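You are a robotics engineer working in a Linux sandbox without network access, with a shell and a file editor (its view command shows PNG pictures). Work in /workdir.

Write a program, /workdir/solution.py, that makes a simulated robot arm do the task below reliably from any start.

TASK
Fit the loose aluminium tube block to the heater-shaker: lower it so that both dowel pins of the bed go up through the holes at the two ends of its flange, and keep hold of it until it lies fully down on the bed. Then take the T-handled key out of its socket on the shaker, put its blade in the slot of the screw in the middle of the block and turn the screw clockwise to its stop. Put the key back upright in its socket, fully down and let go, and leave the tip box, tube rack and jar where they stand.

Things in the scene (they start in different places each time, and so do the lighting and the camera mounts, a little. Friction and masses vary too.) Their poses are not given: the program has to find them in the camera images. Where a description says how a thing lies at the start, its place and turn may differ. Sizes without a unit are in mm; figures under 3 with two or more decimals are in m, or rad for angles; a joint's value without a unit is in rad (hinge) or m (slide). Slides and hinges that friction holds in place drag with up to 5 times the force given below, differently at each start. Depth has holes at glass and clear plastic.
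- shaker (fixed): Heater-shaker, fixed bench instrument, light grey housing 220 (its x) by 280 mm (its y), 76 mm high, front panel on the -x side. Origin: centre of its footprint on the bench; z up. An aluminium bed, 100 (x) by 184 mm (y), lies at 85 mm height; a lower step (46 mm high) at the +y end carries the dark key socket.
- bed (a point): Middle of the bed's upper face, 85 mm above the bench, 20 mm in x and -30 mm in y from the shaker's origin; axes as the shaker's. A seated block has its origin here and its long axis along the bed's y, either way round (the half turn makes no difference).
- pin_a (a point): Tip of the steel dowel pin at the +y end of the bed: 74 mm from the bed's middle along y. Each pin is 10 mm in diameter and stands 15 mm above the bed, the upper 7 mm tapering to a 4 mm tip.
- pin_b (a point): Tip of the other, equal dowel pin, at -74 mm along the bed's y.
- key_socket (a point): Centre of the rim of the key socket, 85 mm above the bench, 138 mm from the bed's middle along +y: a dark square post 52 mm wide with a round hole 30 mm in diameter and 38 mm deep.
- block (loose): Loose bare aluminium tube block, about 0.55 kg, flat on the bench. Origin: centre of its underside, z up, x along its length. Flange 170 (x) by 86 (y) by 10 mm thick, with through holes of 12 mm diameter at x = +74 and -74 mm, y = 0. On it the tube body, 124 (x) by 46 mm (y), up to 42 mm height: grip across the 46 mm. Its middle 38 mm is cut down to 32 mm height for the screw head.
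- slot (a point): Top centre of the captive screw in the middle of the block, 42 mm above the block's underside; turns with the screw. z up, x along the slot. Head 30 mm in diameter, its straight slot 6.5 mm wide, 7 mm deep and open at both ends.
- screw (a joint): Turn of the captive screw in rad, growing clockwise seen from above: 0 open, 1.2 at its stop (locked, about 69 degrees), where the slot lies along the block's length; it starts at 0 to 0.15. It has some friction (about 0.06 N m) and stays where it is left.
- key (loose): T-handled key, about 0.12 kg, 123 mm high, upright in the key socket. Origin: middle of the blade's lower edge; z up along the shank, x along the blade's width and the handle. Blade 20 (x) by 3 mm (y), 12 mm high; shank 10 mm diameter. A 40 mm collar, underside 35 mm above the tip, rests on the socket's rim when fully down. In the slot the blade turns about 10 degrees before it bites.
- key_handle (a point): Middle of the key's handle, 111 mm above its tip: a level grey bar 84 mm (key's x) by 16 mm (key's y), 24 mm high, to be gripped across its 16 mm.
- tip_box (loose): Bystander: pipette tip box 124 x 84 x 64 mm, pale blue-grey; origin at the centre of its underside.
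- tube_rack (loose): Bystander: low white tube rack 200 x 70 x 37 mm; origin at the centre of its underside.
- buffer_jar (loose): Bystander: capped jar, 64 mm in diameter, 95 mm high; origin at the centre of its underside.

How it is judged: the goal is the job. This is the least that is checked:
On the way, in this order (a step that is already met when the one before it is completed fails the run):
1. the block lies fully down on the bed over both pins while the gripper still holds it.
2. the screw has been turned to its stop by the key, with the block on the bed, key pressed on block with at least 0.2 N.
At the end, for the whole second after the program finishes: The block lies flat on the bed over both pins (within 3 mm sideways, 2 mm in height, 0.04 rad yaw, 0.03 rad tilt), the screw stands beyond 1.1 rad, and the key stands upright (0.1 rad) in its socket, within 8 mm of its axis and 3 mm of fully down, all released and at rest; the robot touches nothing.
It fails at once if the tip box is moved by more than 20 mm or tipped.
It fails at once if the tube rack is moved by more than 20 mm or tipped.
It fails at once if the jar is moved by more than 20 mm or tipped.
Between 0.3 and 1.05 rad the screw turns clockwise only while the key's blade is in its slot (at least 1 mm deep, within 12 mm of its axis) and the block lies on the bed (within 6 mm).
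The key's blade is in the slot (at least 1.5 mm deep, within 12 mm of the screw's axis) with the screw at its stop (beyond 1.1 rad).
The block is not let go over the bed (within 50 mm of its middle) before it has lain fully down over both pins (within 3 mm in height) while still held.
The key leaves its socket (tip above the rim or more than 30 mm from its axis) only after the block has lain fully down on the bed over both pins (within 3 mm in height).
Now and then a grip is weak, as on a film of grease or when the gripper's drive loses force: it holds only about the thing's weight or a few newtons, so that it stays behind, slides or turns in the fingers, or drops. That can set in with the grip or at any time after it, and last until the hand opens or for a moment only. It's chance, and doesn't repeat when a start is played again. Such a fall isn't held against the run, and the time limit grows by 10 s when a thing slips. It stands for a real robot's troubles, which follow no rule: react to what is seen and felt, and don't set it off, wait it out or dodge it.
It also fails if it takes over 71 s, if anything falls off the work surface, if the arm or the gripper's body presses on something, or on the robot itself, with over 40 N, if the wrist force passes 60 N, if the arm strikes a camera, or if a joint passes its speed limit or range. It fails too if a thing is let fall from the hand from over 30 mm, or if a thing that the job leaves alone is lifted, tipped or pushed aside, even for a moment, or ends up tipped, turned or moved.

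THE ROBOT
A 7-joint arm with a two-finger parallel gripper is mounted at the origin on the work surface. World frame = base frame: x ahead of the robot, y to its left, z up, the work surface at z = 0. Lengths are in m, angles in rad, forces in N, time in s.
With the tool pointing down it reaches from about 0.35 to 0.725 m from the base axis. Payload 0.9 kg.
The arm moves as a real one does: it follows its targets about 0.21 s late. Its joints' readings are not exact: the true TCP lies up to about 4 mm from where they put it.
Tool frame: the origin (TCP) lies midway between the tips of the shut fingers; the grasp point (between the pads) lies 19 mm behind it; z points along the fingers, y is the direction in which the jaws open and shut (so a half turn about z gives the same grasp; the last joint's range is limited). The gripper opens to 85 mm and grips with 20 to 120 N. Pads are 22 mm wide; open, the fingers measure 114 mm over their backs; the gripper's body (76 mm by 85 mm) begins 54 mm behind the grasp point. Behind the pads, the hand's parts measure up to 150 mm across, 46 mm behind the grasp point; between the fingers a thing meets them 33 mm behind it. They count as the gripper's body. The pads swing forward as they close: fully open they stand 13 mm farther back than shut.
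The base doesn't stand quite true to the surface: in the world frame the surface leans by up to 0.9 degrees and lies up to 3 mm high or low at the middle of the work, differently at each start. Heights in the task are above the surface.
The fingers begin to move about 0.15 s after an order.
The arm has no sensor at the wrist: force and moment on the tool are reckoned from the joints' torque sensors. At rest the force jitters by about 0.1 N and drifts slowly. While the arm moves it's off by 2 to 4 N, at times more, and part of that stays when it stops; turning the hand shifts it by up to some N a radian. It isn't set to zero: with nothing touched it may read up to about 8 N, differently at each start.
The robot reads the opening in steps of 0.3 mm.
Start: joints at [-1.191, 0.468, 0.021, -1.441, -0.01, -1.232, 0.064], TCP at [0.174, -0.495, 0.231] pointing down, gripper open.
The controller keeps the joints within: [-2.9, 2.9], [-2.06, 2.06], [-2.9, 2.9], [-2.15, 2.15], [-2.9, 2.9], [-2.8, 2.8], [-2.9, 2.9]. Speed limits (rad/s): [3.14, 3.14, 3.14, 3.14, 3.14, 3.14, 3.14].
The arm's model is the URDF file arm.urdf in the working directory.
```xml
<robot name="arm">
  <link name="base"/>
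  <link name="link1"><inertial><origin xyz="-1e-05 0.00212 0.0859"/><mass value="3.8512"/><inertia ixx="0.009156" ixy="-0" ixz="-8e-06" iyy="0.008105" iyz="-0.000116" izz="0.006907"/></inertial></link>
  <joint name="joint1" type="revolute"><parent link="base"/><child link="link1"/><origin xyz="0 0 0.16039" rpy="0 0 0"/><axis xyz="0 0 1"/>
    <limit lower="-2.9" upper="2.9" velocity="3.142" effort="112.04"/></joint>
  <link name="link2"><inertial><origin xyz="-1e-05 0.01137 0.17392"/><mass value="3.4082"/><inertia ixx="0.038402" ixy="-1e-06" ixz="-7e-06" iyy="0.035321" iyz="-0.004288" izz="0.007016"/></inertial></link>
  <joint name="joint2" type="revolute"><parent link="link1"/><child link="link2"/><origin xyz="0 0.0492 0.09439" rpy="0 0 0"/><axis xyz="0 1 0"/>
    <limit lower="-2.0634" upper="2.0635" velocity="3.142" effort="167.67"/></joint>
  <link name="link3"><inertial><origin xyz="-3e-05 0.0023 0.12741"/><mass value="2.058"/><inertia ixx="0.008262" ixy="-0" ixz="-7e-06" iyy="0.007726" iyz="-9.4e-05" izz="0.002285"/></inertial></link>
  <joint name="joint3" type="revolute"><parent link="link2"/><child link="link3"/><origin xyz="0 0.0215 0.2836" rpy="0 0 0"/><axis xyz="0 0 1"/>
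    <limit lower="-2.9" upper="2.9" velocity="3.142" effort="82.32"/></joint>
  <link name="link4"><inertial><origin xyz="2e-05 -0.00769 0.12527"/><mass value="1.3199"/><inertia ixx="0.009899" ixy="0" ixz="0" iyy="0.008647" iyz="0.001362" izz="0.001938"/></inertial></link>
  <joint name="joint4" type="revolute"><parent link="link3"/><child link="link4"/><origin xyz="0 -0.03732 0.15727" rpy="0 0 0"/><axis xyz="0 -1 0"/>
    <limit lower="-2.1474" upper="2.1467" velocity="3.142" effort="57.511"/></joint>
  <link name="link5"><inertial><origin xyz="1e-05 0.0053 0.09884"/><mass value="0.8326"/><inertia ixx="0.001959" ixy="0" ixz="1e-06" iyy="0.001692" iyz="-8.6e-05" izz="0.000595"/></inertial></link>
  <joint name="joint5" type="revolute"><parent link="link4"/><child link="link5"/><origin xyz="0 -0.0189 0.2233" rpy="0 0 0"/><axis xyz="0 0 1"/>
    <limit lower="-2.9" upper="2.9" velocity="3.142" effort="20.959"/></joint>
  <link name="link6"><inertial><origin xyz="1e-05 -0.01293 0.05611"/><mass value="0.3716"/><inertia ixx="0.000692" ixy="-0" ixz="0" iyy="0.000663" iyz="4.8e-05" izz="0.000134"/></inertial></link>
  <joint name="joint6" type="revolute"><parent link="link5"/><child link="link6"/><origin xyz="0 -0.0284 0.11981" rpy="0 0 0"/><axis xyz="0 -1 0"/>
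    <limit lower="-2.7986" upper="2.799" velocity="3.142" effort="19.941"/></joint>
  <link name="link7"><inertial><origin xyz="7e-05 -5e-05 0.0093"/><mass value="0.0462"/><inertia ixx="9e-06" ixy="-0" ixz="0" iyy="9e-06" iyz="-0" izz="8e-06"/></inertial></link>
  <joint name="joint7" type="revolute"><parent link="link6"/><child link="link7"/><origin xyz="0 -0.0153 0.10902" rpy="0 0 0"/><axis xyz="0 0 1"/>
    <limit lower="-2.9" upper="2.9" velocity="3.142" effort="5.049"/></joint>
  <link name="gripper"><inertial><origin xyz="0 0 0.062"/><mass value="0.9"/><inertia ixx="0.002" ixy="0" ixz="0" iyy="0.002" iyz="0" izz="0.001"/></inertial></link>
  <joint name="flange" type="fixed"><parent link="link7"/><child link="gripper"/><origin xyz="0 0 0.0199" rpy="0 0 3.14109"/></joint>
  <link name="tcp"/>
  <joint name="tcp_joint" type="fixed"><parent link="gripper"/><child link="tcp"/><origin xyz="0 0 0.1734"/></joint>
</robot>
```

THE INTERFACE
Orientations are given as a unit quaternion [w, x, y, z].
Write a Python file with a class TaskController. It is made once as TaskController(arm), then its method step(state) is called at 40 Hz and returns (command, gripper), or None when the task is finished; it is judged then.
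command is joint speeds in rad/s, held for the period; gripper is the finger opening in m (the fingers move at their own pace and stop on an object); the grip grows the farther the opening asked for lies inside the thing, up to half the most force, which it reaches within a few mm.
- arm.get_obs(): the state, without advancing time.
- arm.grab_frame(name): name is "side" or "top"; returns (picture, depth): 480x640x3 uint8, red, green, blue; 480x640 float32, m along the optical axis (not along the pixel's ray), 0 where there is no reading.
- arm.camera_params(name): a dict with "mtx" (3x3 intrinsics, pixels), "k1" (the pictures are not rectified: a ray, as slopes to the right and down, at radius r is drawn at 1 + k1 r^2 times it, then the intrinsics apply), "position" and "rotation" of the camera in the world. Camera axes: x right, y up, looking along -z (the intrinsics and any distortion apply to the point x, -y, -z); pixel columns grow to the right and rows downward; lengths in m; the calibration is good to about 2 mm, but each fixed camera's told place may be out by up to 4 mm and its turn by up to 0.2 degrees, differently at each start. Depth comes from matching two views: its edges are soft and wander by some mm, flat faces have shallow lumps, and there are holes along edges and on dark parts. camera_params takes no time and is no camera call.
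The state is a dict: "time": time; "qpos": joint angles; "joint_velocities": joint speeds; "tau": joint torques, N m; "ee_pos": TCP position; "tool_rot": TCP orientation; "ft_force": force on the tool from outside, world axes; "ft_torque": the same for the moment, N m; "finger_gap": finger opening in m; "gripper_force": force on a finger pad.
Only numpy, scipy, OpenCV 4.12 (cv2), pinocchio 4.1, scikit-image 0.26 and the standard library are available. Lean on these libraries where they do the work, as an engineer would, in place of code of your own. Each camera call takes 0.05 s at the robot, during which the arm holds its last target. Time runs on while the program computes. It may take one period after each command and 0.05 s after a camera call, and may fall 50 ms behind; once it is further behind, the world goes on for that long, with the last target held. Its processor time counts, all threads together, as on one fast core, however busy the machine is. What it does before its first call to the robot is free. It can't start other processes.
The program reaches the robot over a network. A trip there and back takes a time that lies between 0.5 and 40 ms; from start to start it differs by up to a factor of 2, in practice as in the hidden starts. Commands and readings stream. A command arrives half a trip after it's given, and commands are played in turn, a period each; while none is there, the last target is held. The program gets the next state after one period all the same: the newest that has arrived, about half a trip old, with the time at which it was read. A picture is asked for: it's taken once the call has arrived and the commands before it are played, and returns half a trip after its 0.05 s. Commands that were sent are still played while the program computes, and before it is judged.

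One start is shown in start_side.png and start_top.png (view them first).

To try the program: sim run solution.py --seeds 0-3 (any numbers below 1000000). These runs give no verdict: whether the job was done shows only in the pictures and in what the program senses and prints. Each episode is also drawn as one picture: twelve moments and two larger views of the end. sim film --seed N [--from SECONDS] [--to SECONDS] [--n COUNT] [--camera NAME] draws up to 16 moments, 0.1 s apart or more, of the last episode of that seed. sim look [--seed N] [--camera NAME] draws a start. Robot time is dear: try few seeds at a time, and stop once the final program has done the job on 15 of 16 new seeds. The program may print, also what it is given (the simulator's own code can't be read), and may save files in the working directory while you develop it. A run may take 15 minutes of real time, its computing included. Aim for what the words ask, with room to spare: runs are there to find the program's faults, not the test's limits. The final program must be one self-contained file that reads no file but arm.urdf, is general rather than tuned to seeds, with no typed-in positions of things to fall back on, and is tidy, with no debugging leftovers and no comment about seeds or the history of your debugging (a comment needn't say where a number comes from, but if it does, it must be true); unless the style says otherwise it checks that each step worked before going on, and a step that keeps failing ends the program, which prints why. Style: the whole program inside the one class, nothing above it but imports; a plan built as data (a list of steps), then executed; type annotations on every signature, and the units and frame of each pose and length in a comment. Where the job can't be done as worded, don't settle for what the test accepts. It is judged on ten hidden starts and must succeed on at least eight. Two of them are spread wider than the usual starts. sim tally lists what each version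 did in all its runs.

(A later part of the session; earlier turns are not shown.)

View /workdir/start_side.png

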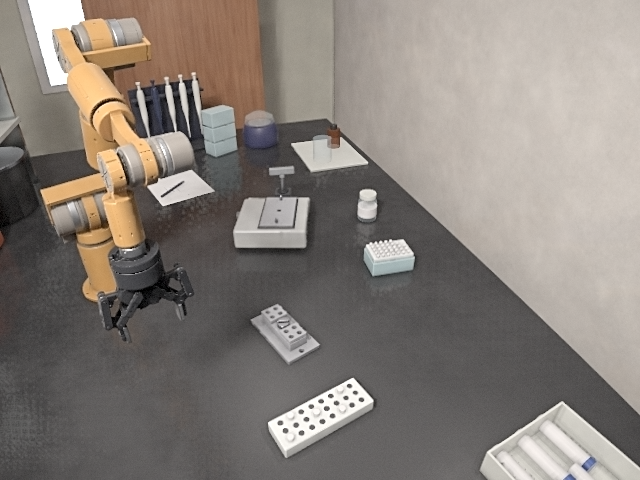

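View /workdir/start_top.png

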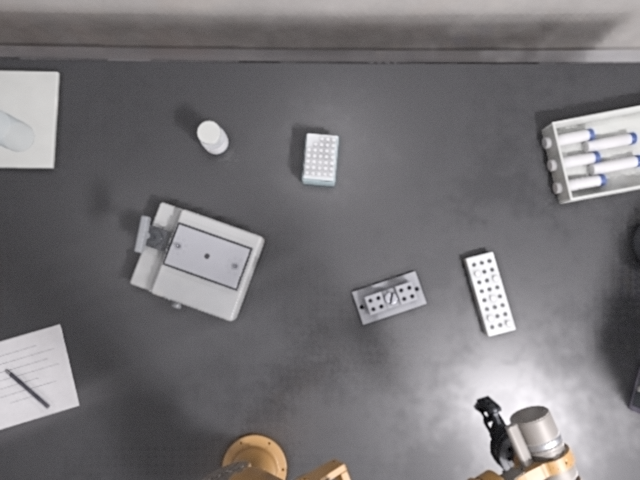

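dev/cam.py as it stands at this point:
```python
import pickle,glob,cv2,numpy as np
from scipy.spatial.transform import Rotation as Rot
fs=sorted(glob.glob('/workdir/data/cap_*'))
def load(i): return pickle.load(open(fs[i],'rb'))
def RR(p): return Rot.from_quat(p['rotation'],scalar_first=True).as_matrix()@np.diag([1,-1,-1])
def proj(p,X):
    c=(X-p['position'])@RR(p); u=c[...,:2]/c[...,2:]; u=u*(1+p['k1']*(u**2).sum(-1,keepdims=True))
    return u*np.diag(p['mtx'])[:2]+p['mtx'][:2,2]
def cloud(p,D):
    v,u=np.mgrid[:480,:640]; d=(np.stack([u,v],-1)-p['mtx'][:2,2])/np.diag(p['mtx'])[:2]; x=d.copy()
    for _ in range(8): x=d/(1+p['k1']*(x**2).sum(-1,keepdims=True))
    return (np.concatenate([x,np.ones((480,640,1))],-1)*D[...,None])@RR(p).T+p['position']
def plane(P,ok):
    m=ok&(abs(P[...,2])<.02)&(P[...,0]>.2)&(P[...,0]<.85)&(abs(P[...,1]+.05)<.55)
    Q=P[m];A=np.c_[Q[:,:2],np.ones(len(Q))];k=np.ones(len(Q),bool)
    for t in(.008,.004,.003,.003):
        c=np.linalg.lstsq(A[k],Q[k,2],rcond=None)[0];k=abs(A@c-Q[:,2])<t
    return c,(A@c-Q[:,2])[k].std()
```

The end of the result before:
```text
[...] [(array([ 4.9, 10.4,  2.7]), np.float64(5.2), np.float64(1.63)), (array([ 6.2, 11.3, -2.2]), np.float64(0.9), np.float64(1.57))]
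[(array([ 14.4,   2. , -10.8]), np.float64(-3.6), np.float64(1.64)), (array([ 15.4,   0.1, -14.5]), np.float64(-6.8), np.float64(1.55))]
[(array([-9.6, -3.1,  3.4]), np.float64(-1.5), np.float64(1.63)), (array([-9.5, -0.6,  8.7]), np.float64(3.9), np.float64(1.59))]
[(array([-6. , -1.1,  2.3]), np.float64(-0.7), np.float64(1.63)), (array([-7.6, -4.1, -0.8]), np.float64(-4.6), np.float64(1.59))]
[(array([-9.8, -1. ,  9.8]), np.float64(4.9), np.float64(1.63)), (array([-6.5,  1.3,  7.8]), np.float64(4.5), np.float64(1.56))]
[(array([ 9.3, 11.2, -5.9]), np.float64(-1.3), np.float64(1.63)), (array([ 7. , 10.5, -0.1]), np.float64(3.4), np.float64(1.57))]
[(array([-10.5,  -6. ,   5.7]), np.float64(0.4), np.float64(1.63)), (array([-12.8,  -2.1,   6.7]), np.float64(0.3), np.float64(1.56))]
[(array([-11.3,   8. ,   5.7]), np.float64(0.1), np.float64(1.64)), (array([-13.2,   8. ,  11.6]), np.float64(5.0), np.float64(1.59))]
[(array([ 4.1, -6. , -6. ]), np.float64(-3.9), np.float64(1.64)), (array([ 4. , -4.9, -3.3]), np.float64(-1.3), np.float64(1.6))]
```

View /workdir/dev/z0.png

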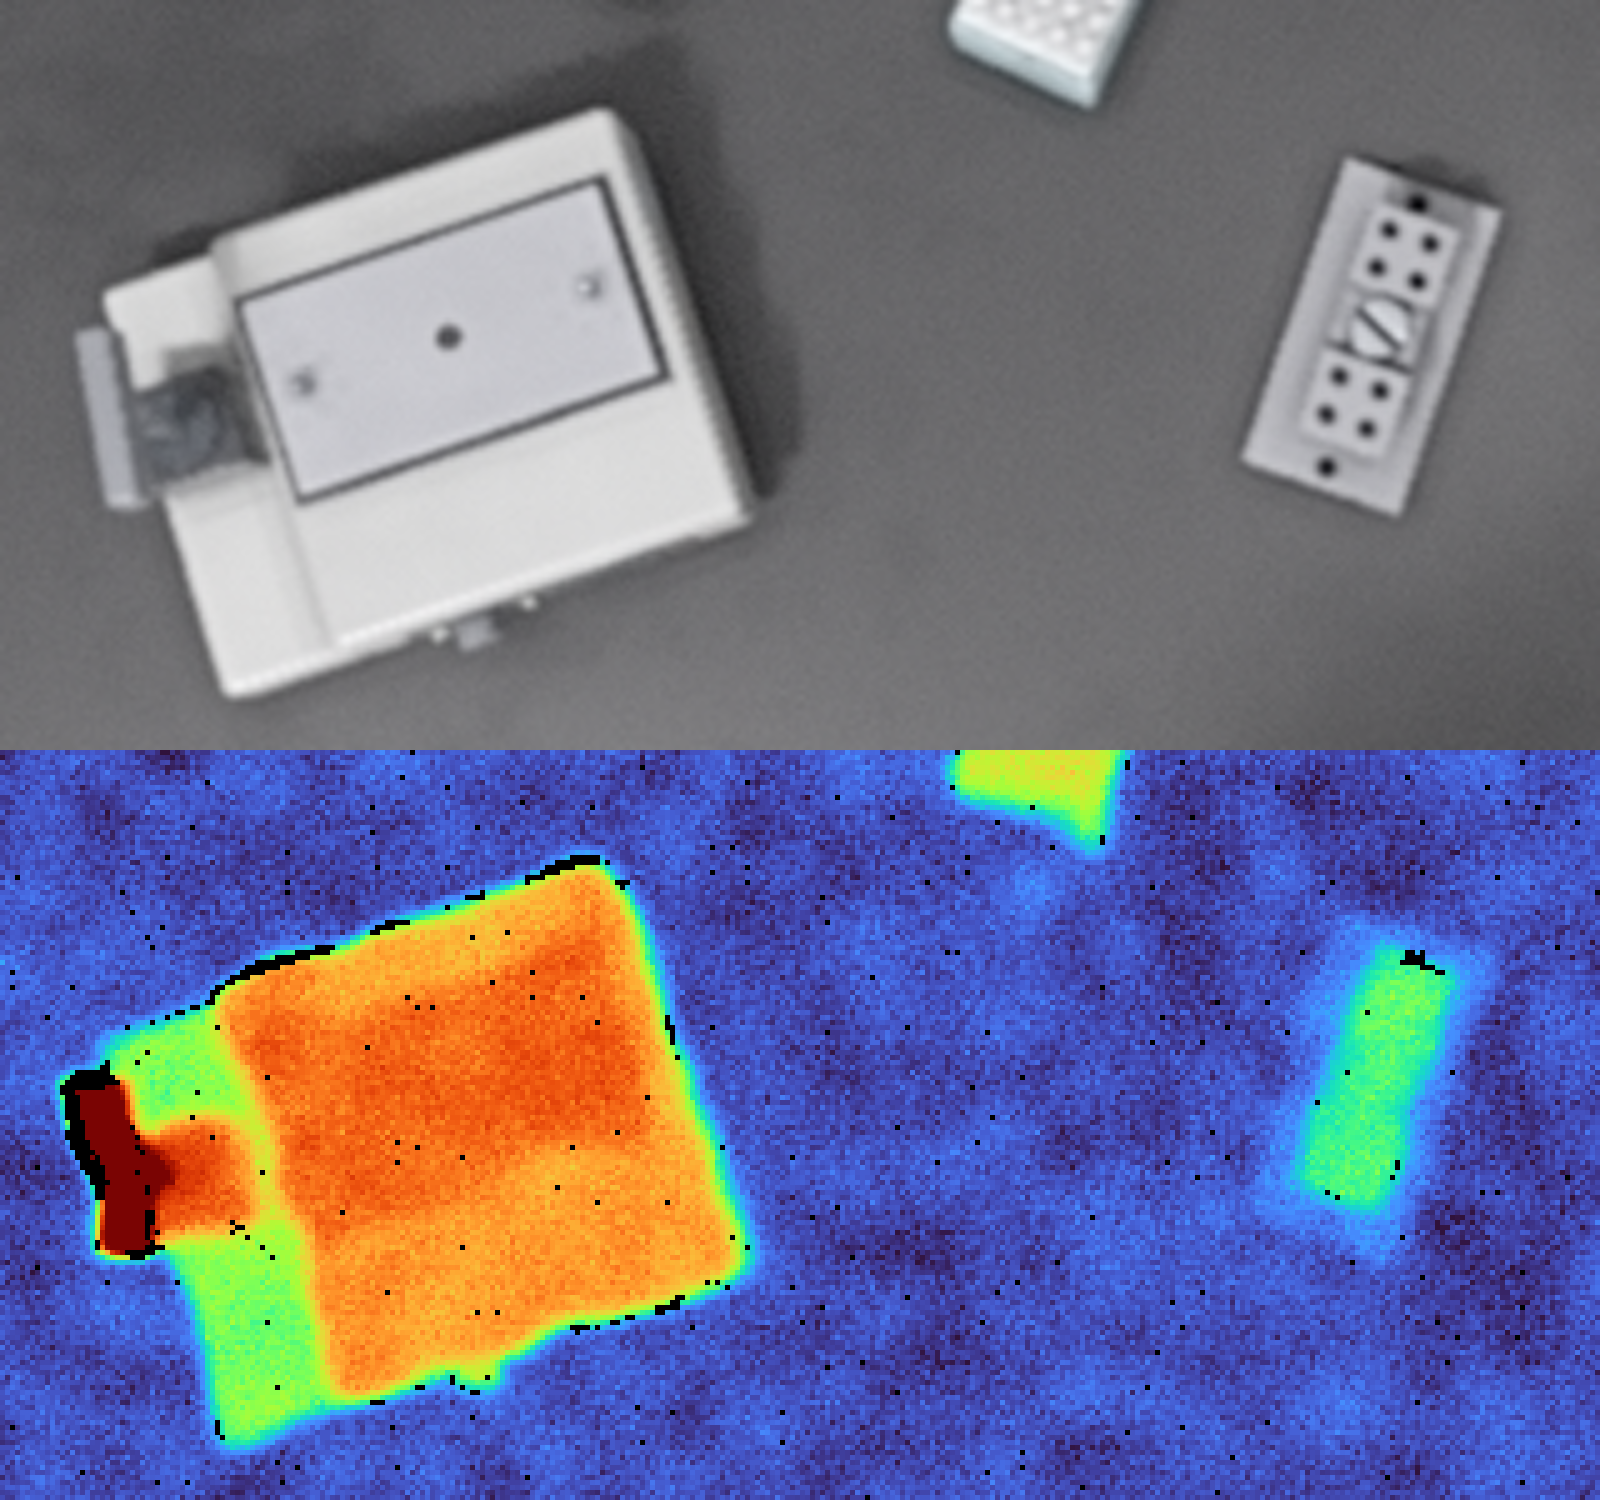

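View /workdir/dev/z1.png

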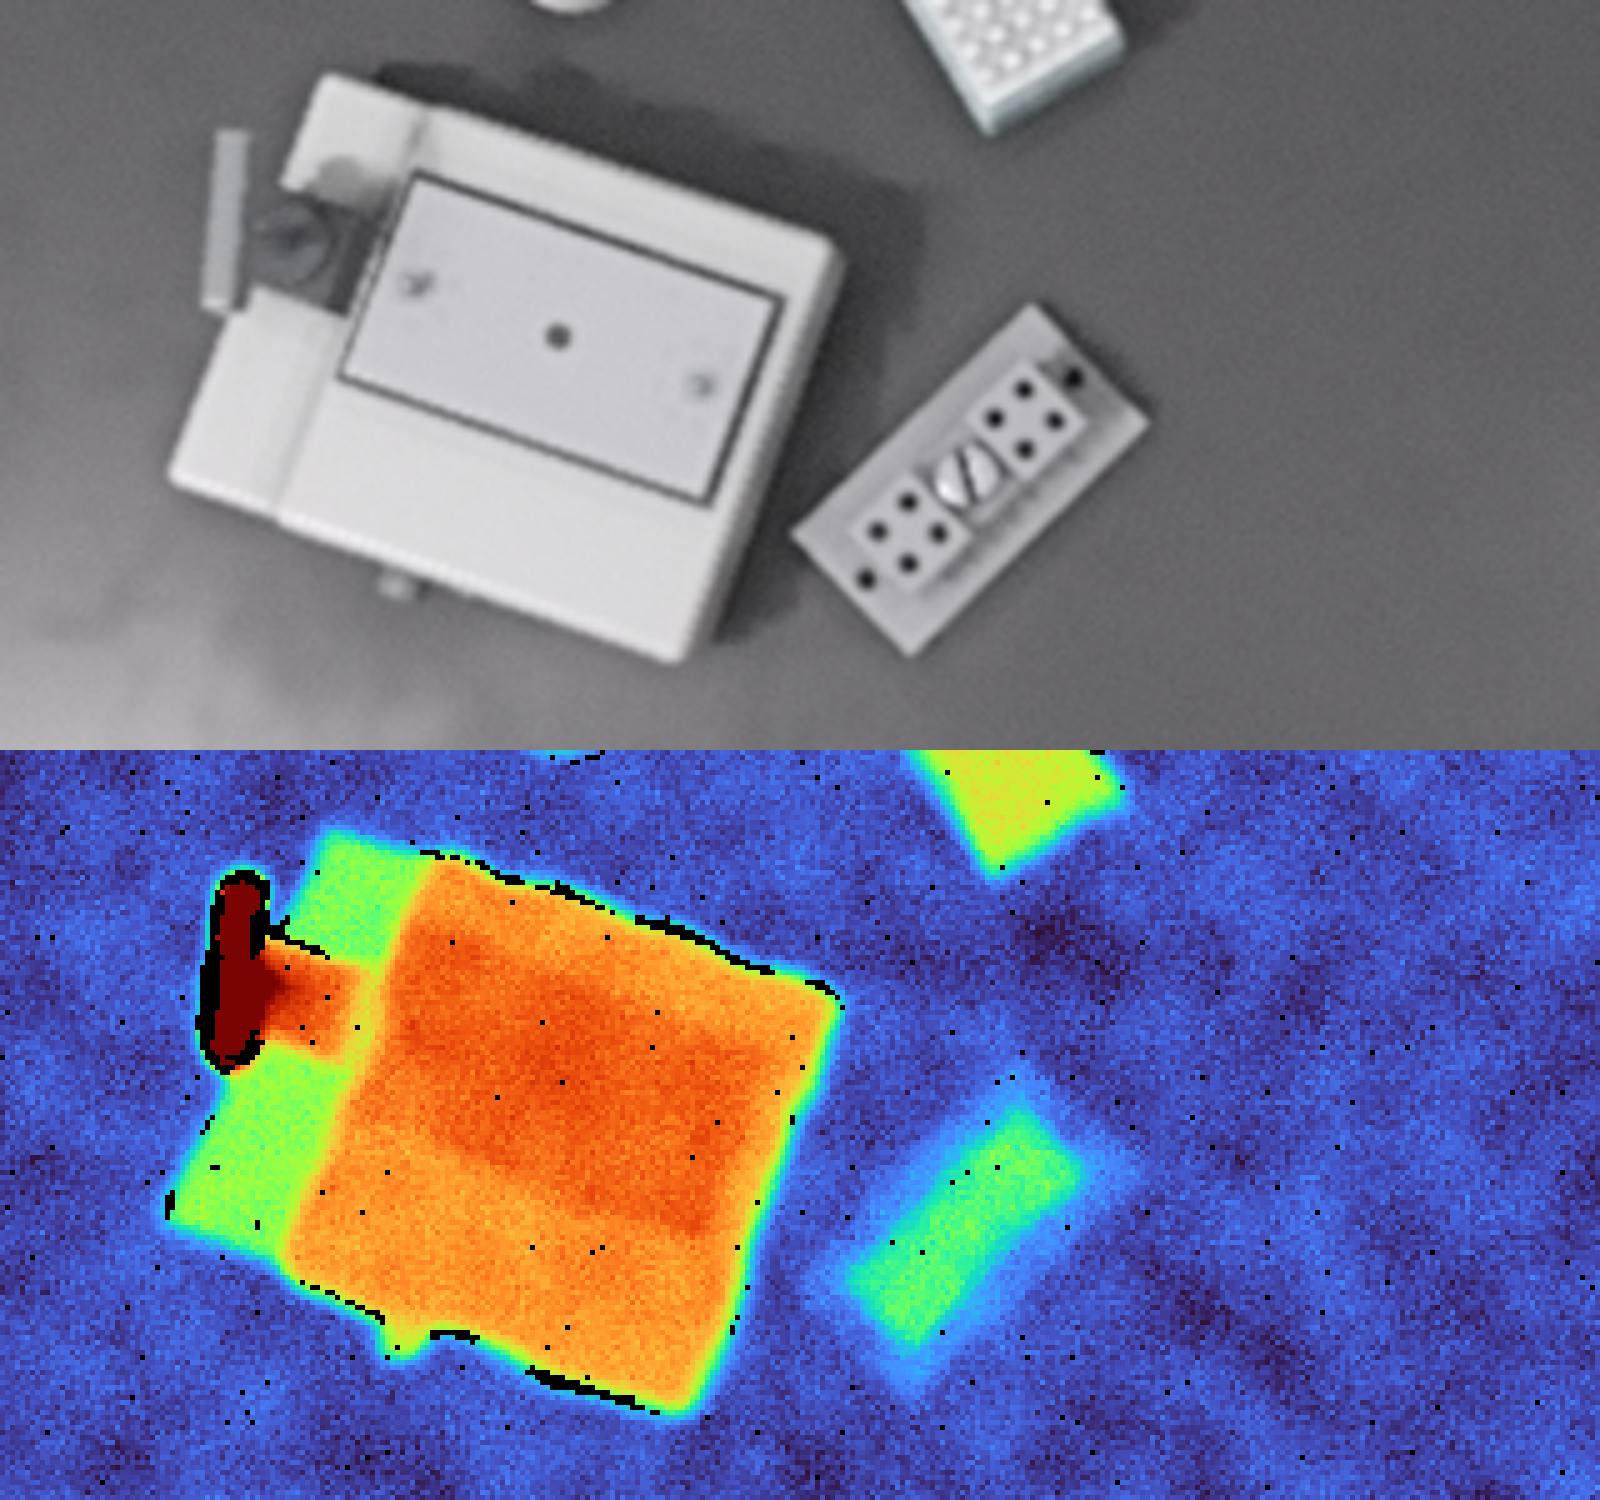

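```bash
cd /workdir; cat > dev/v3.py <<'E'
from cam import *
from scipy import ndimage as ni
from scipy.optimize import minimize
out=[];out2=[];out3=[]
for i in range(12):
    d=load(i);p=d['top_p'];D=np.median([f[1] for f in d['top']],0);G=np.mean([f[0] for f in d['top']],0).mean(-1).astype(np.float32)
    P=cloud(p,D);cf,s=plane(P,D>0);h=P[...,2]-P[...,:2]@cf[:2]-cf[2];h[D==0]=0
    def W(xy,z): return np.concatenate([xy,(xy@cf[:2]+cf[2]+z)[...,None]],-1)+z*np.array([-cf[0],-cf[1],0])
    def samp(I,c,a,xy,z):
        R=np.array([[np.cos(a),-np.sin(a)],[np.sin(a),np.cos(a)]]);u=proj(p,W(xy@R.T+c,z));return ni.map_coordinates(I,[u[...,1],u[...,0]],order=3)
    lab,n=ni.label((h>.025)&(h<.055))
    for k in range(1,n+1):
        Q=P[lab==k][:,:2].astype(np.float32)
        if len(Q)<300:continue
        c,sz,a=cv2.minAreaRect(Q)
        if abs(max(sz)-.124)<.02 and abs(min(sz)-.048)<.014:
            a=np.radians(a+(90 if sz[1]>sz[0] else 0));break
    B=cv2.GaussianBlur(G,(0,0),1)-cv2.GaussianBlur(G,(0,0),2.5)
    def f(x):
        w=np.array([[sx*xx,sy*x[5]] for sx in(1,-1) for sy in(1,-1) for xx in x[3:5]])/1000
        return samp(B,x[:2]/1000,x[2]/100,w,.042).mean()
    best=min((minimize(f,[c[0]*1000+dx,c[1]*1000+dy,a*100,30,50,11],method='Powell') for dx,dy in((0,0),(3,0),(0,3),(-3,-3))),key=lambda r:r.fun)
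    x=best.x;print(i,np.round(sz,3),np.round(x[:3]-[c[0]*1000,c[1]*1000,a*100],1),np.round(x,2),round(best.fun,1),np.round(np.median(h[lab==k]),4), np.median(h[(h>.07)&(h<.081)]))
    g=np.stack(np.meshgrid(np.arange(-100,100,.33),-np.arange(-55,55,.33)),-1)/1000
    out.append(samp(G,x[:2]/1000,x[2]/100,g,.042))
    lab,n=ni.label((h>.14)&(h<.19)&(P[...,0]>.3)&(P[...,1]>0)&(P[...,1]<.5));k=np.argmax(np.bincount(lab.ravel())[1:])+1
    Q=P[lab==k][:,:2].astype(np.float32);c,sz,a=cv2.minAreaRect(Q);a=np.radians(a+(90 if sz[1]>sz[0] else 0));print('   key',np.round(c,3),np.round(sz,3),np.median(h[lab==k]))
    out2.append(samp(G,np.array(c),a,g,.173))
for n,L in(('b',out),('k',out2)):cv2.imwrite(f'dev/{n}.png',np.vstack([np.hstack(L[i:i+3]) for i in range(0,12,3)]))
E
python dev/v3.py
```

View /workdir/dev/b.png

View /workdir/dev/k.png

```text
0 [0.039 0.116] [ 0.4 18.5 -0.8] [ 573.19 -937.55  307.34   33.27   48.35   12.38] -1.6 0.04 0.07581661634907766
   key [0.534 0.323] [0.077 0.023] 0.16269497549159656
1 [0.052 0.131] [-0.4 -1.5 -1.7] [501.05 -77.48 233.82  30.19  50.81  10.91] -64.2 0.0371 0.07628350087676919
   key [0.615 0.25 ] [0.022 0.082] 0.1640015138687698
2 [0.047 0.117] [ 0.5 -1.8 67.6] [ 5.7089e+02 -9.7138e+02  3.7866e+02  7.9900e+00  5.1250e+01 -1.0000e-02] -2.3 0.0405 0.07667423450331018
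   key [0.605 0.301] [0.026 0.078] 0.16425146496461943
3 [0.051 0.136] [ 35.4  -7.6 -11.6] [ 6.1233e+02 -9.8401e+02  2.9873e+02  3.1340e+01 -1.0655e+02 -7.0000e-02] -9.8 0.0397 0.07580292530039746
   key [0.581 0.253] [0.021 0.08 ] 0.16411158014542862
4 [0.127 0.051] [-1.3 -0.9 -1.8] [ 570.74 -337.34  124.92   30.15   51.01   10.91] -57.4 0.0373 0.07608989568661598
   key [0.528 0.261] [0.024 0.072] 0.1631296687661408
5 [0.134 0.052] [-5.9 -3.4  3.2] [ 573.6  -134.81   65.11   30.04   50.97   10.93] -58.6 0.0385 0.07533537723862405
   key [0.627 0.272] [0.021 0.081] 0.1637482387692416
6 [0.05  0.132] [-3.2  1.6 -6.6] [ 577.88 -218.41  242.23   30.25   50.85   10.92] -60.8 0.0357 0.07584957170910686
   key [0.533 0.321] [0.025 0.075] 0.16468370818342346
7 [0.126 0.056] [1.  1.3 7.7] [ 544.1  -338.79   14.48   30.2    50.82   10.88] -54.1 0.0361 0.07573385289372814
   key [0.576 0.263] [0.026 0.072] 0.165225051096565
8 [0.054 0.127] [-0.5 -0.   3.3] [ 534.95 -311.43  268.66   30.21   50.97   10.98] -63.4 0.0366 0.07612764334085569
   key [0.594 0.302] [0.077 0.022] 0.16386629918909312
9 [0.038 0.118] [ 3.  -4.3  3.9] [ 581.23 -972.69  307.29   23.23   51.83    9.07] -0.6 0.0401 0.0757764763852359
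   key [0.578 0.268] [0.087 0.018] 0.16323846574511108
10 [0.125 0.053] [ 9.3 -0.3  0.9] [ 577.12 -978.56    1.4    25.26   52.81    0.  ] -1.9 0.0391 0.07684733495619701
   key [0.629 0.247] [0.079 0.02 ] 0.16567001609631907
11 [0.127 0.053] [ 0.1 -0.1 -3.1] [ 537.48 -283.35   46.41   30.1    50.86   10.91] -57.6 0.0365 0.07607201403110314
   key [0.57 0.27] [0.023 0.076] 0.16347130213096278
[ WARN:0@101.171] global loadsave.cpp:1063 imwrite_ Unsupported depth image for selected encoder is fallbacked to CV_8U.
```

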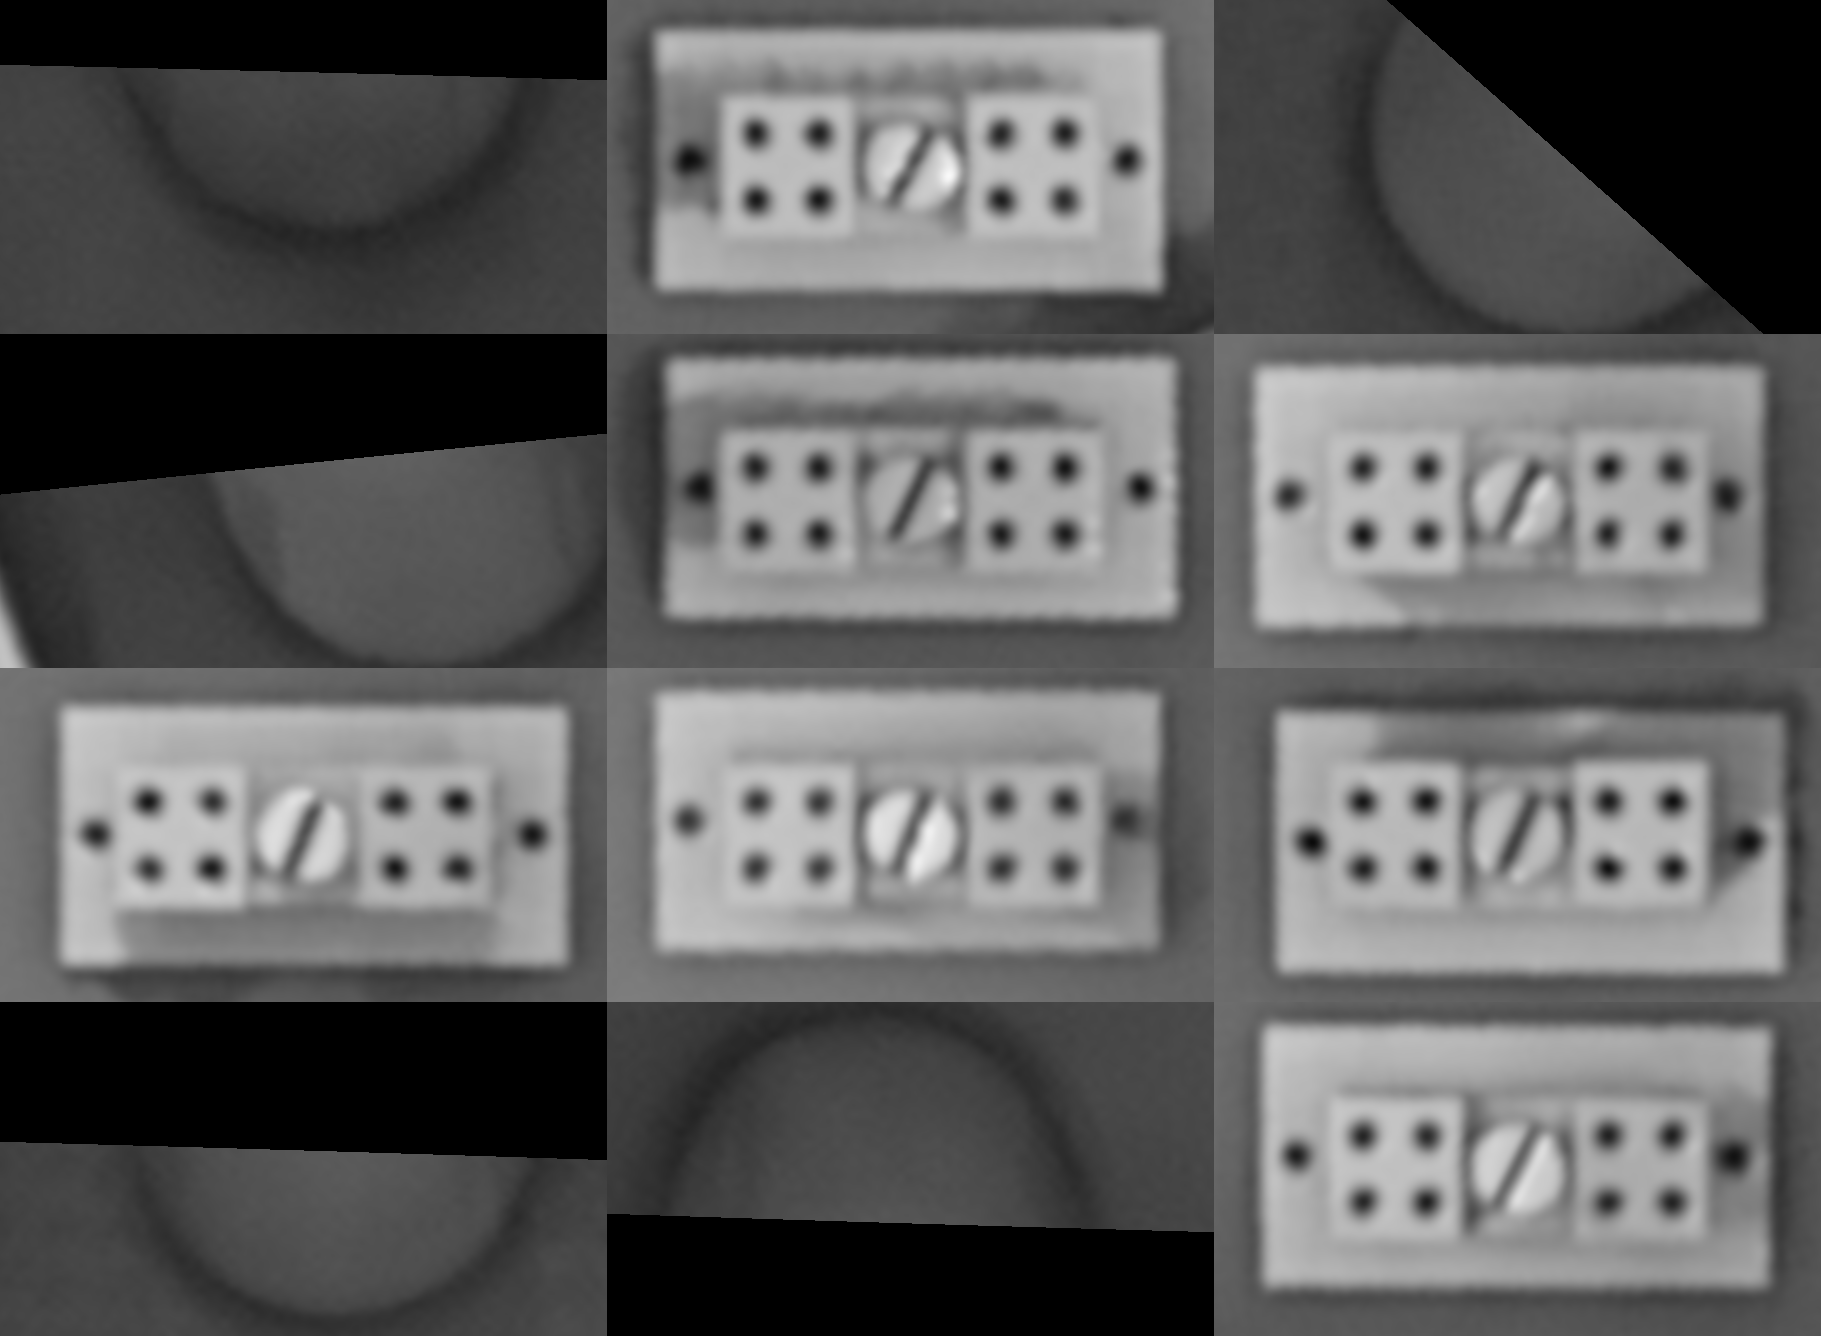

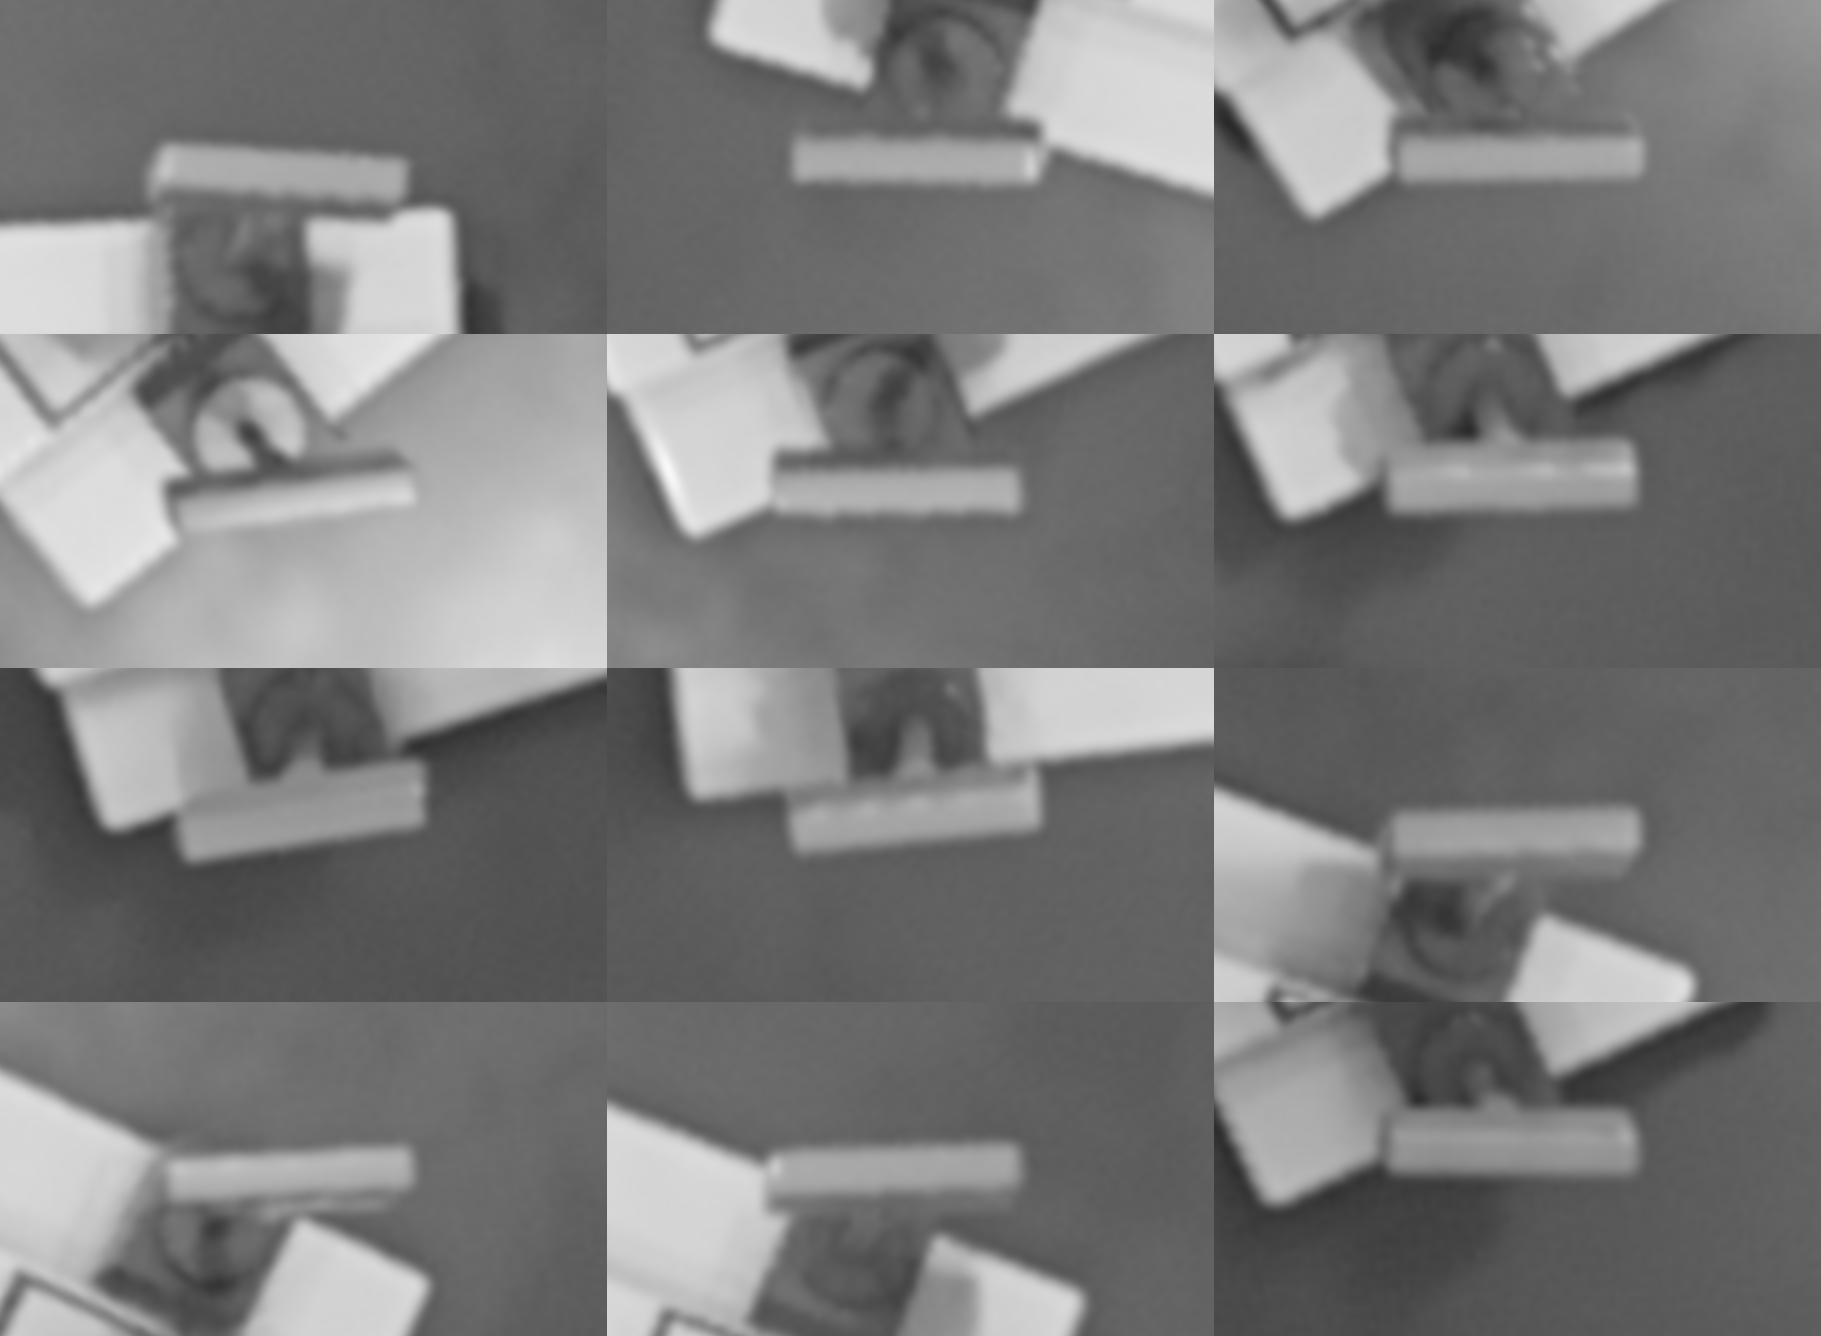

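```bash
cd /workdir; cat > dev/core.py <<'E'
import itertools
from typing import Any, Callable, Generator, Optional

import cv2
import numpy as np
import pinocchio as pin
from scipy import ndimage, optimize
from scipy.spatial.transform import Rotation


class TaskController:
    Act = Generator[None, None, Any]
    DT = 0.025
    WELLS = np.array([[x, y, 0.042] for x in (-0.051, -0.030, 0.030, 0.051) for y in (-0.011, 0.011)])

    def __init__(self, arm):
        self.arm = arm
        self.model = pin.buildModelFromUrdf("arm.urdf")
        self.data = self.model.createData()
        self.tcp = self.model.getFrameId("tcp")
        self.rays = {n: self._rays(arm.camera_params(n)) for n in ("top", "side")}
        self.opening = 0.085
        self.q = None
        self.program = self._run()

    def step(self, state):
        self.state = state
        if self.q is None:
            self.q = np.array(state["qpos"])
        before = self.q.copy()
        try:
            next(self.program)
        except StopIteration:
            return None
        return (self.q - before) / self.DT, self.opening

    @staticmethod
    def _rays(params):
        v, u = np.mgrid[:480, :640]
        drawn = (np.stack([u, v], -1) - params["mtx"][:2, 2]) / np.diag(params["mtx"])[:2]
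        slope = drawn
        for _ in range(6):
            slope = drawn / (1 + params["k1"] * (slope ** 2).sum(-1, keepdims=True))
        return np.dstack([slope, np.ones((480, 640))]).astype(np.float32)

    @staticmethod
    def _level(normal):
        return Rotation.align_vectors([normal], [[0, 0, 1]])[0].as_matrix()

    def _find_bench(self):
        planes, poses = [], []
        for name in ("top", "side"):
            params = self.arm.camera_params(name)
            rot = Rotation.from_quat(params["rotation"], scalar_first=True).as_matrix() * [1, -1, -1]
            depth = self.arm.grab_frame(name)[1][::3, ::3]
            points = (self.rays[name][::3, ::3] * depth[..., None])[depth > 0] @ rot.T + params["position"]
            points = points[(np.hypot(points[:, 0], points[:, 1]) < 0.85) & (points[:, 0] > 0.15)]
            design, plane = np.c_[points[:, :2], np.ones(len(points))], np.zeros(3)
            for band in (0.02, 0.008, 0.005, 0.004):
                near = abs(design @ plane - points[:, 2]) < band
                plane = np.linalg.lstsq(design[near], points[near, 2], rcond=None)[0]
            planes.append(plane)
            poses.append((rot, params["position"]))
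        own, both = [pin.SE3(self._level([-p[0], -p[1], 1]), np.array([0, 0, p[2]])) for p in (planes[0], np.mean(planes, 0))]
        rot, position = poses[0]
        self.bench = both
        self.lens = self.arm.camera_params("top")
        self.cam_rot = own.rotation.T @ rot
        self.cam_pos = np.r_[both.actInv(position)[:2], own.actInv(position)[2]]

    def _look(self, count=2):
        frames = [self.arm.grab_frame("top") for _ in range(count)]
        grey = np.mean([cv2.cvtColor(f[0], cv2.COLOR_RGB2GRAY) for f in frames], 0, dtype=np.float32)
        depths = np.array([f[1] for f in frames])
        depth = depths.mean(0) * (depths.min(0) > 0)
        self.cloud = (self.rays["top"] * depth[..., None]) @ self.cam_rot.T.astype(np.float32) + self.cam_pos.astype(np.float32)
        self.cloud[depth == 0] = np.nan
        shade = np.log(grey + 20)
        self.shade = ndimage.spline_filter(shade, output=np.float32)
        self.dark = ndimage.spline_filter(cv2.GaussianBlur(grey, (0, 0), 2.5) - cv2.GaussianBlur(grey, (0, 0), 0.8), output=np.float32) / (cv2.GaussianBlur(grey, (0, 0), 5) + 20)

    def _pixels(self, points):
        local = (points - self.cam_pos) @ self.cam_rot
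        slope = local[..., :2] / local[..., 2:]
        slope = slope * (1 + self.lens["k1"] * (slope ** 2).sum(-1, keepdims=True))
        return slope * np.diag(self.lens["mtx"])[:2] + self.lens["mtx"][:2, 2]

    @staticmethod
    def _place(pose, points):
        x, y, z, yaw = np.moveaxis(np.asarray(pose)[..., None], -2, 0)
        px, py, pz = np.atleast_2d(points).T
        return np.stack([x + np.cos(yaw) * px - np.sin(yaw) * py, y + np.sin(yaw) * px + np.cos(yaw) * py, z + pz], -1)

    def _sample(self, image, pose, points):
        pixels = self._pixels(self._place(pose, points))
        return ndimage.map_coordinates(image, [pixels[..., 1], pixels[..., 0]], prefilter=False, mode="nearest")

    @staticmethod
    def _fit(score, guess, span, step):
        axes = [np.arange(-round(s / d), round(s / d) + 1) for s, d in zip(span, step)]
        grid = guess + np.stack(np.meshgrid(*axes), -1).reshape(-1, 4) * step
        best = grid[np.argmax(score(grid))]
        basis = np.diag(step)[np.array(span) > 0]

        def cost(change):
            return -score(best + change @ basis)

        n = len(basis)
        result = optimize.minimize(cost, np.zeros(n), method="Nelder-Mead", options={"initial_simplex": np.vstack([np.zeros(n), np.eye(n) / 2]), "xatol": 0.02, "fatol": 1})
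        return best + result.x @ basis, -result.fun

    def _patches(self, low, high, least):
        x, y, z = np.moveaxis(self.cloud, -1, 0)
        mask = (z > low) & (z < high) & (x > 0.15) & (np.hypot(x, y) < 0.9)
        count, labels, stats, _ = cv2.connectedComponentsWithStats(cv2.morphologyEx(mask.astype(np.uint8), cv2.MORPH_OPEN, np.ones((3, 3))))
        found = []
        for k in np.argsort(-stats[:, 4]):
            if k and stats[k, 4] >= least:
                centre, size, angle = cv2.minAreaRect(self.cloud[labels == k][:, :2] * 1000)
                found.append((np.array([centre[0] / 1000, centre[1] / 1000, 0, np.radians(angle + 90 * (size[1] > size[0]))]), max(size) / 1000, min(size) / 1000))
        return found

    def _height(self, pose, points):
        pixels = np.clip(np.rint(self._pixels(self._place(pose, points))).astype(int), 0, [639, 479])
        return np.nan_to_num(self.cloud[pixels[..., 1], pixels[..., 0], 2])

    def _find_bed(self):
        border = np.array([[s * 0.052, y, 0] for s in (-1, 1) for y in np.linspace(-0.085, 0.085, 12)] + [[x, s * 0.094, 0] for s in (-1, 1) for x in np.linspace(-0.04, 0.04, 8)])
        def on_border(pose):
            return self._sample(self.dark, pose, border).mean(-1)
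        def on_dot(pose):
            return self._sample(self.dark, pose, np.zeros(3))[..., 0]
        housing = self._patches(0.066, 0.095, 3000)[0][0] + [0, 0, 0.085, 0]
        step = np.array([[x, 0.12, -0.039] for x in np.linspace(-0.09, 0.09, 10)]) + [0, 0.03, 0]
        turns = housing + np.outer(np.arange(4), [0, 0, 0, np.pi / 2])
        guess = turns[np.argmin(np.median(abs(self._height(turns, step) - 0.046), -1))]
        guess[:3] = self._place(guess, [0.02, 0, 0])[0]
        bed, s1 = self._fit(on_border, guess, [0.012, 0.012, 0, 0.08], [0.003, 0.003, 1, 0.027])
        bed2, s2 = self._fit(on_dot, bed, [0.002, 0.002, 0, 0], [0.001, 0.001, 1, 1])
        print('bed', bed2.round(4), ((bed - guess) * 1000).round(1), ((bed2 - bed) * 1000).round(1), round(s1, 3), round(s2, 3))
        return bed2

    def _find_block(self):
        def on_wells(pose):
            return np.sort(self._sample(self.dark, pose, self.WELLS), -1)[..., :6].mean(-1)
        fits = [self._fit(on_wells, p, [0.009, 0.009, 0, 0.16], [0.003, 0.003, 1, 0.04]) for p, l, w in self._patches(0.024, 0.055, 250) if 0.1 < l < 0.155 and 0.03 < w < 0.07]
        print('block', [(f[0].round(4), round(f[1], 3)) for f in fits])
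        return max(fits, key=lambda f: f[1])[0]

    def _find_key(self, guess):
        def on_edges(pose):
            total = 0
            for axis, sign in itertools.product((0, 1), (-1, 1)):
                half = np.array([0.042, 0.008])
                out = np.eye(3)[axis] * sign
                line = np.outer(np.linspace(-0.8, 0.8, (3, 10)[axis]) * half[1 - axis], np.eye(3)[1 - axis]) + out * half[axis]
                facing = np.dot(self._place(guess, out)[0] - guess[:3], self.cam_pos - guess[:3]) > 0
                for z in (0.123, 0.099)[:1 + facing]:
                    edge = line + [0, 0, z]
                    total = total + abs(self._sample(self.shade, pose, edge + out * 0.0015) - self._sample(self.shade, pose, edge - out * 0.0015)).mean(-1)
            return total
        return self._fit(on_edges, guess, [0.004, 0.004, 0, 0.2], [0.002, 0.002, 1, 0.05])

    # motion
    def _measured(self):
        rot = self.bench.rotation.T @ Rotation.from_quat(self.state["tool_rot"], scalar_first=True).as_matrix()
        return np.r_[self.bench.actInv(np.array(self.state["ee_pos"])), np.arctan2(rot[1, 0], rot[0, 0])]

    def _command(self, pose):
        self.target = np.array(pose, float)
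        goal = self.bench * pin.SE3(pin.rpy.rpyToMatrix(np.pi, 0, pose[3]), self.target[:3])
        q = self.q.copy()
        for _ in range(3):
            jac = pin.computeFrameJacobian(self.model, self.data, q, self.tcp, pin.LOCAL_WORLD_ALIGNED)
            pin.framesForwardKinematics(self.model, self.data, q)
            now = self.data.oMf[self.tcp]
            error = np.r_[goal.translation - now.translation, pin.log3(goal.rotation @ now.rotation.T), -0.02 * q[2]]
            jac = np.vstack([jac, np.eye(7)[2]])
            q += np.linalg.solve(jac.T @ jac + 1e-6 * np.eye(7), jac.T @ error)
        change = q - self.q
        self.q = self.q + change / max(1, abs(change).max() / (2.4 * self.DT))

    def _move(self, goal, speed=0.35):
        start, change = self.target, goal - self.target
        length = np.linalg.norm(change[:3])
        duration = max(1.5 * length / speed, np.sqrt(6 * length / 1.5), 1.5 * abs(change[3]) / 1.8, np.sqrt(6 * abs(change[3]) / 8), 0.1)
        for s in np.linspace(0, 1, int(duration / self.DT) + 2)[1:]:
            self._command(start + change * s * s * (3 - 2 * s))
            yield

    def _wait(self, t):
        for _ in range(round(t / self.DT)):
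            yield
E
cat > dev/off.py <<'E'
import os,sys,time;os.chdir('/workdir')
from cam import *
from core import TaskController as T
class A:
    def __init__(s,d):s.d=d;s.i=0
    def camera_params(s,n):return s.d[n+'_p']
    def grab_frame(s,n):s.i+=1;return s.d[n][s.i%4]
for i in range(len(fs)):
    c=T(A(load(i)));t=time.process_time();c._find_bench();c._look();t1=time.process_time();bed=c._find_bed();c._find_block()
    sock=c._place(bed,[0,.138,0])[0]
    p=[p for p in c._patches(.14,.19,60) if np.linalg.norm(p[0][:2]-sock[:2])<.03][0]
    g=np.r_[sock[:2],.05,p[0][3]];k,s=c._find_key(g);print('key',((k-g)*1000).round(1),s,np.degrees((k[3]-bed[3]+np.pi/2)%np.pi-np.pi/2),t1-t,time.process_time()-t1)
E
python dev/off.py
```

```text
Traceback (most recent call last):
  File "/workdir/dev/off.py", line 9, in <module>
    c=T(A(load(i)));t=time.process_time();c._find_bench();c._look();t1=time.process_time();bed=c._find_bed();c._find_block()
  File "/workdir/dev/core.py", line 24, in __init__
    self.program = self._run()
                   ^^^^^^^^^
AttributeError: 'TaskController' object has no attribute '_run'
```

```bash
cd /workdir; printf '\n    def _run(self):\n        yield\n' >> dev/core.py; python dev/off.py
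```

```text
bed [0.5699 0.1874 0.085  0.3151] [ 0.6  1.2  0.  14.7] [0.7 1.4 0.  0. ] 0.174 0.326
block [(array([0.4442, 0.2892, 0.    , 0.3277]), np.float64(-0.003)), (array([ 0.5699, -0.2774,  0.    ,  2.7827]), np.float64(0.405))]
key [ -1.4  -1.6   0.  -79.6] 1.174284815788269 -5.433615378717882 0.027186339999999865 0.057271113000000096
bed [0.5655 0.1184 0.085  5.944 ] [  1.4   0.7   0.  -15.9] [0.4 0.8 0.  0. ] 0.167 0.304
block [(array([ 0.4987, -0.0769,  0.    ,  2.3386]), np.float64(0.438)), (array([ 0.7754, -0.0547,  0.    ,  2.8682]), np.float64(0.055))]
key [-1.  -0.3  0.   5.1] 1.0483230352401733 15.775653953486247 0.025027738999999993 0.05665550400000008
bed [0.5352 0.2102 0.085  3.042 ] [-12.6   6.3   0.   69.1] [0.  4.1 0.  0. ] 0.016 0.183
block [(array([ 0.5129, -0.2975,  0.    ,  2.4699]), np.float64(0.426)), (array([0.5374, 0.3087, 0.    , 3.257 ]), np.float64(-0.001)), (array([ 0.7236, -0.1042,  0.    ,  2.0616]), np.float64(0.031))]
Traceback (most recent call last):
  File "/workdir/dev/off.py", line 11, in <module>
    p=[p for p in c._patches(.14,.19,60) if np.linalg.norm(p[0][:2]-sock[:2])<.03][0]
      ~~~~~~~~~~~~~~~~~~~~~~~~~~~~~~~~~~~~~~~~~~~~~~~~~~~~~~~~~~~~~~~~~~~~~~~~~~~~^^^
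IndexError: list index out of range
```

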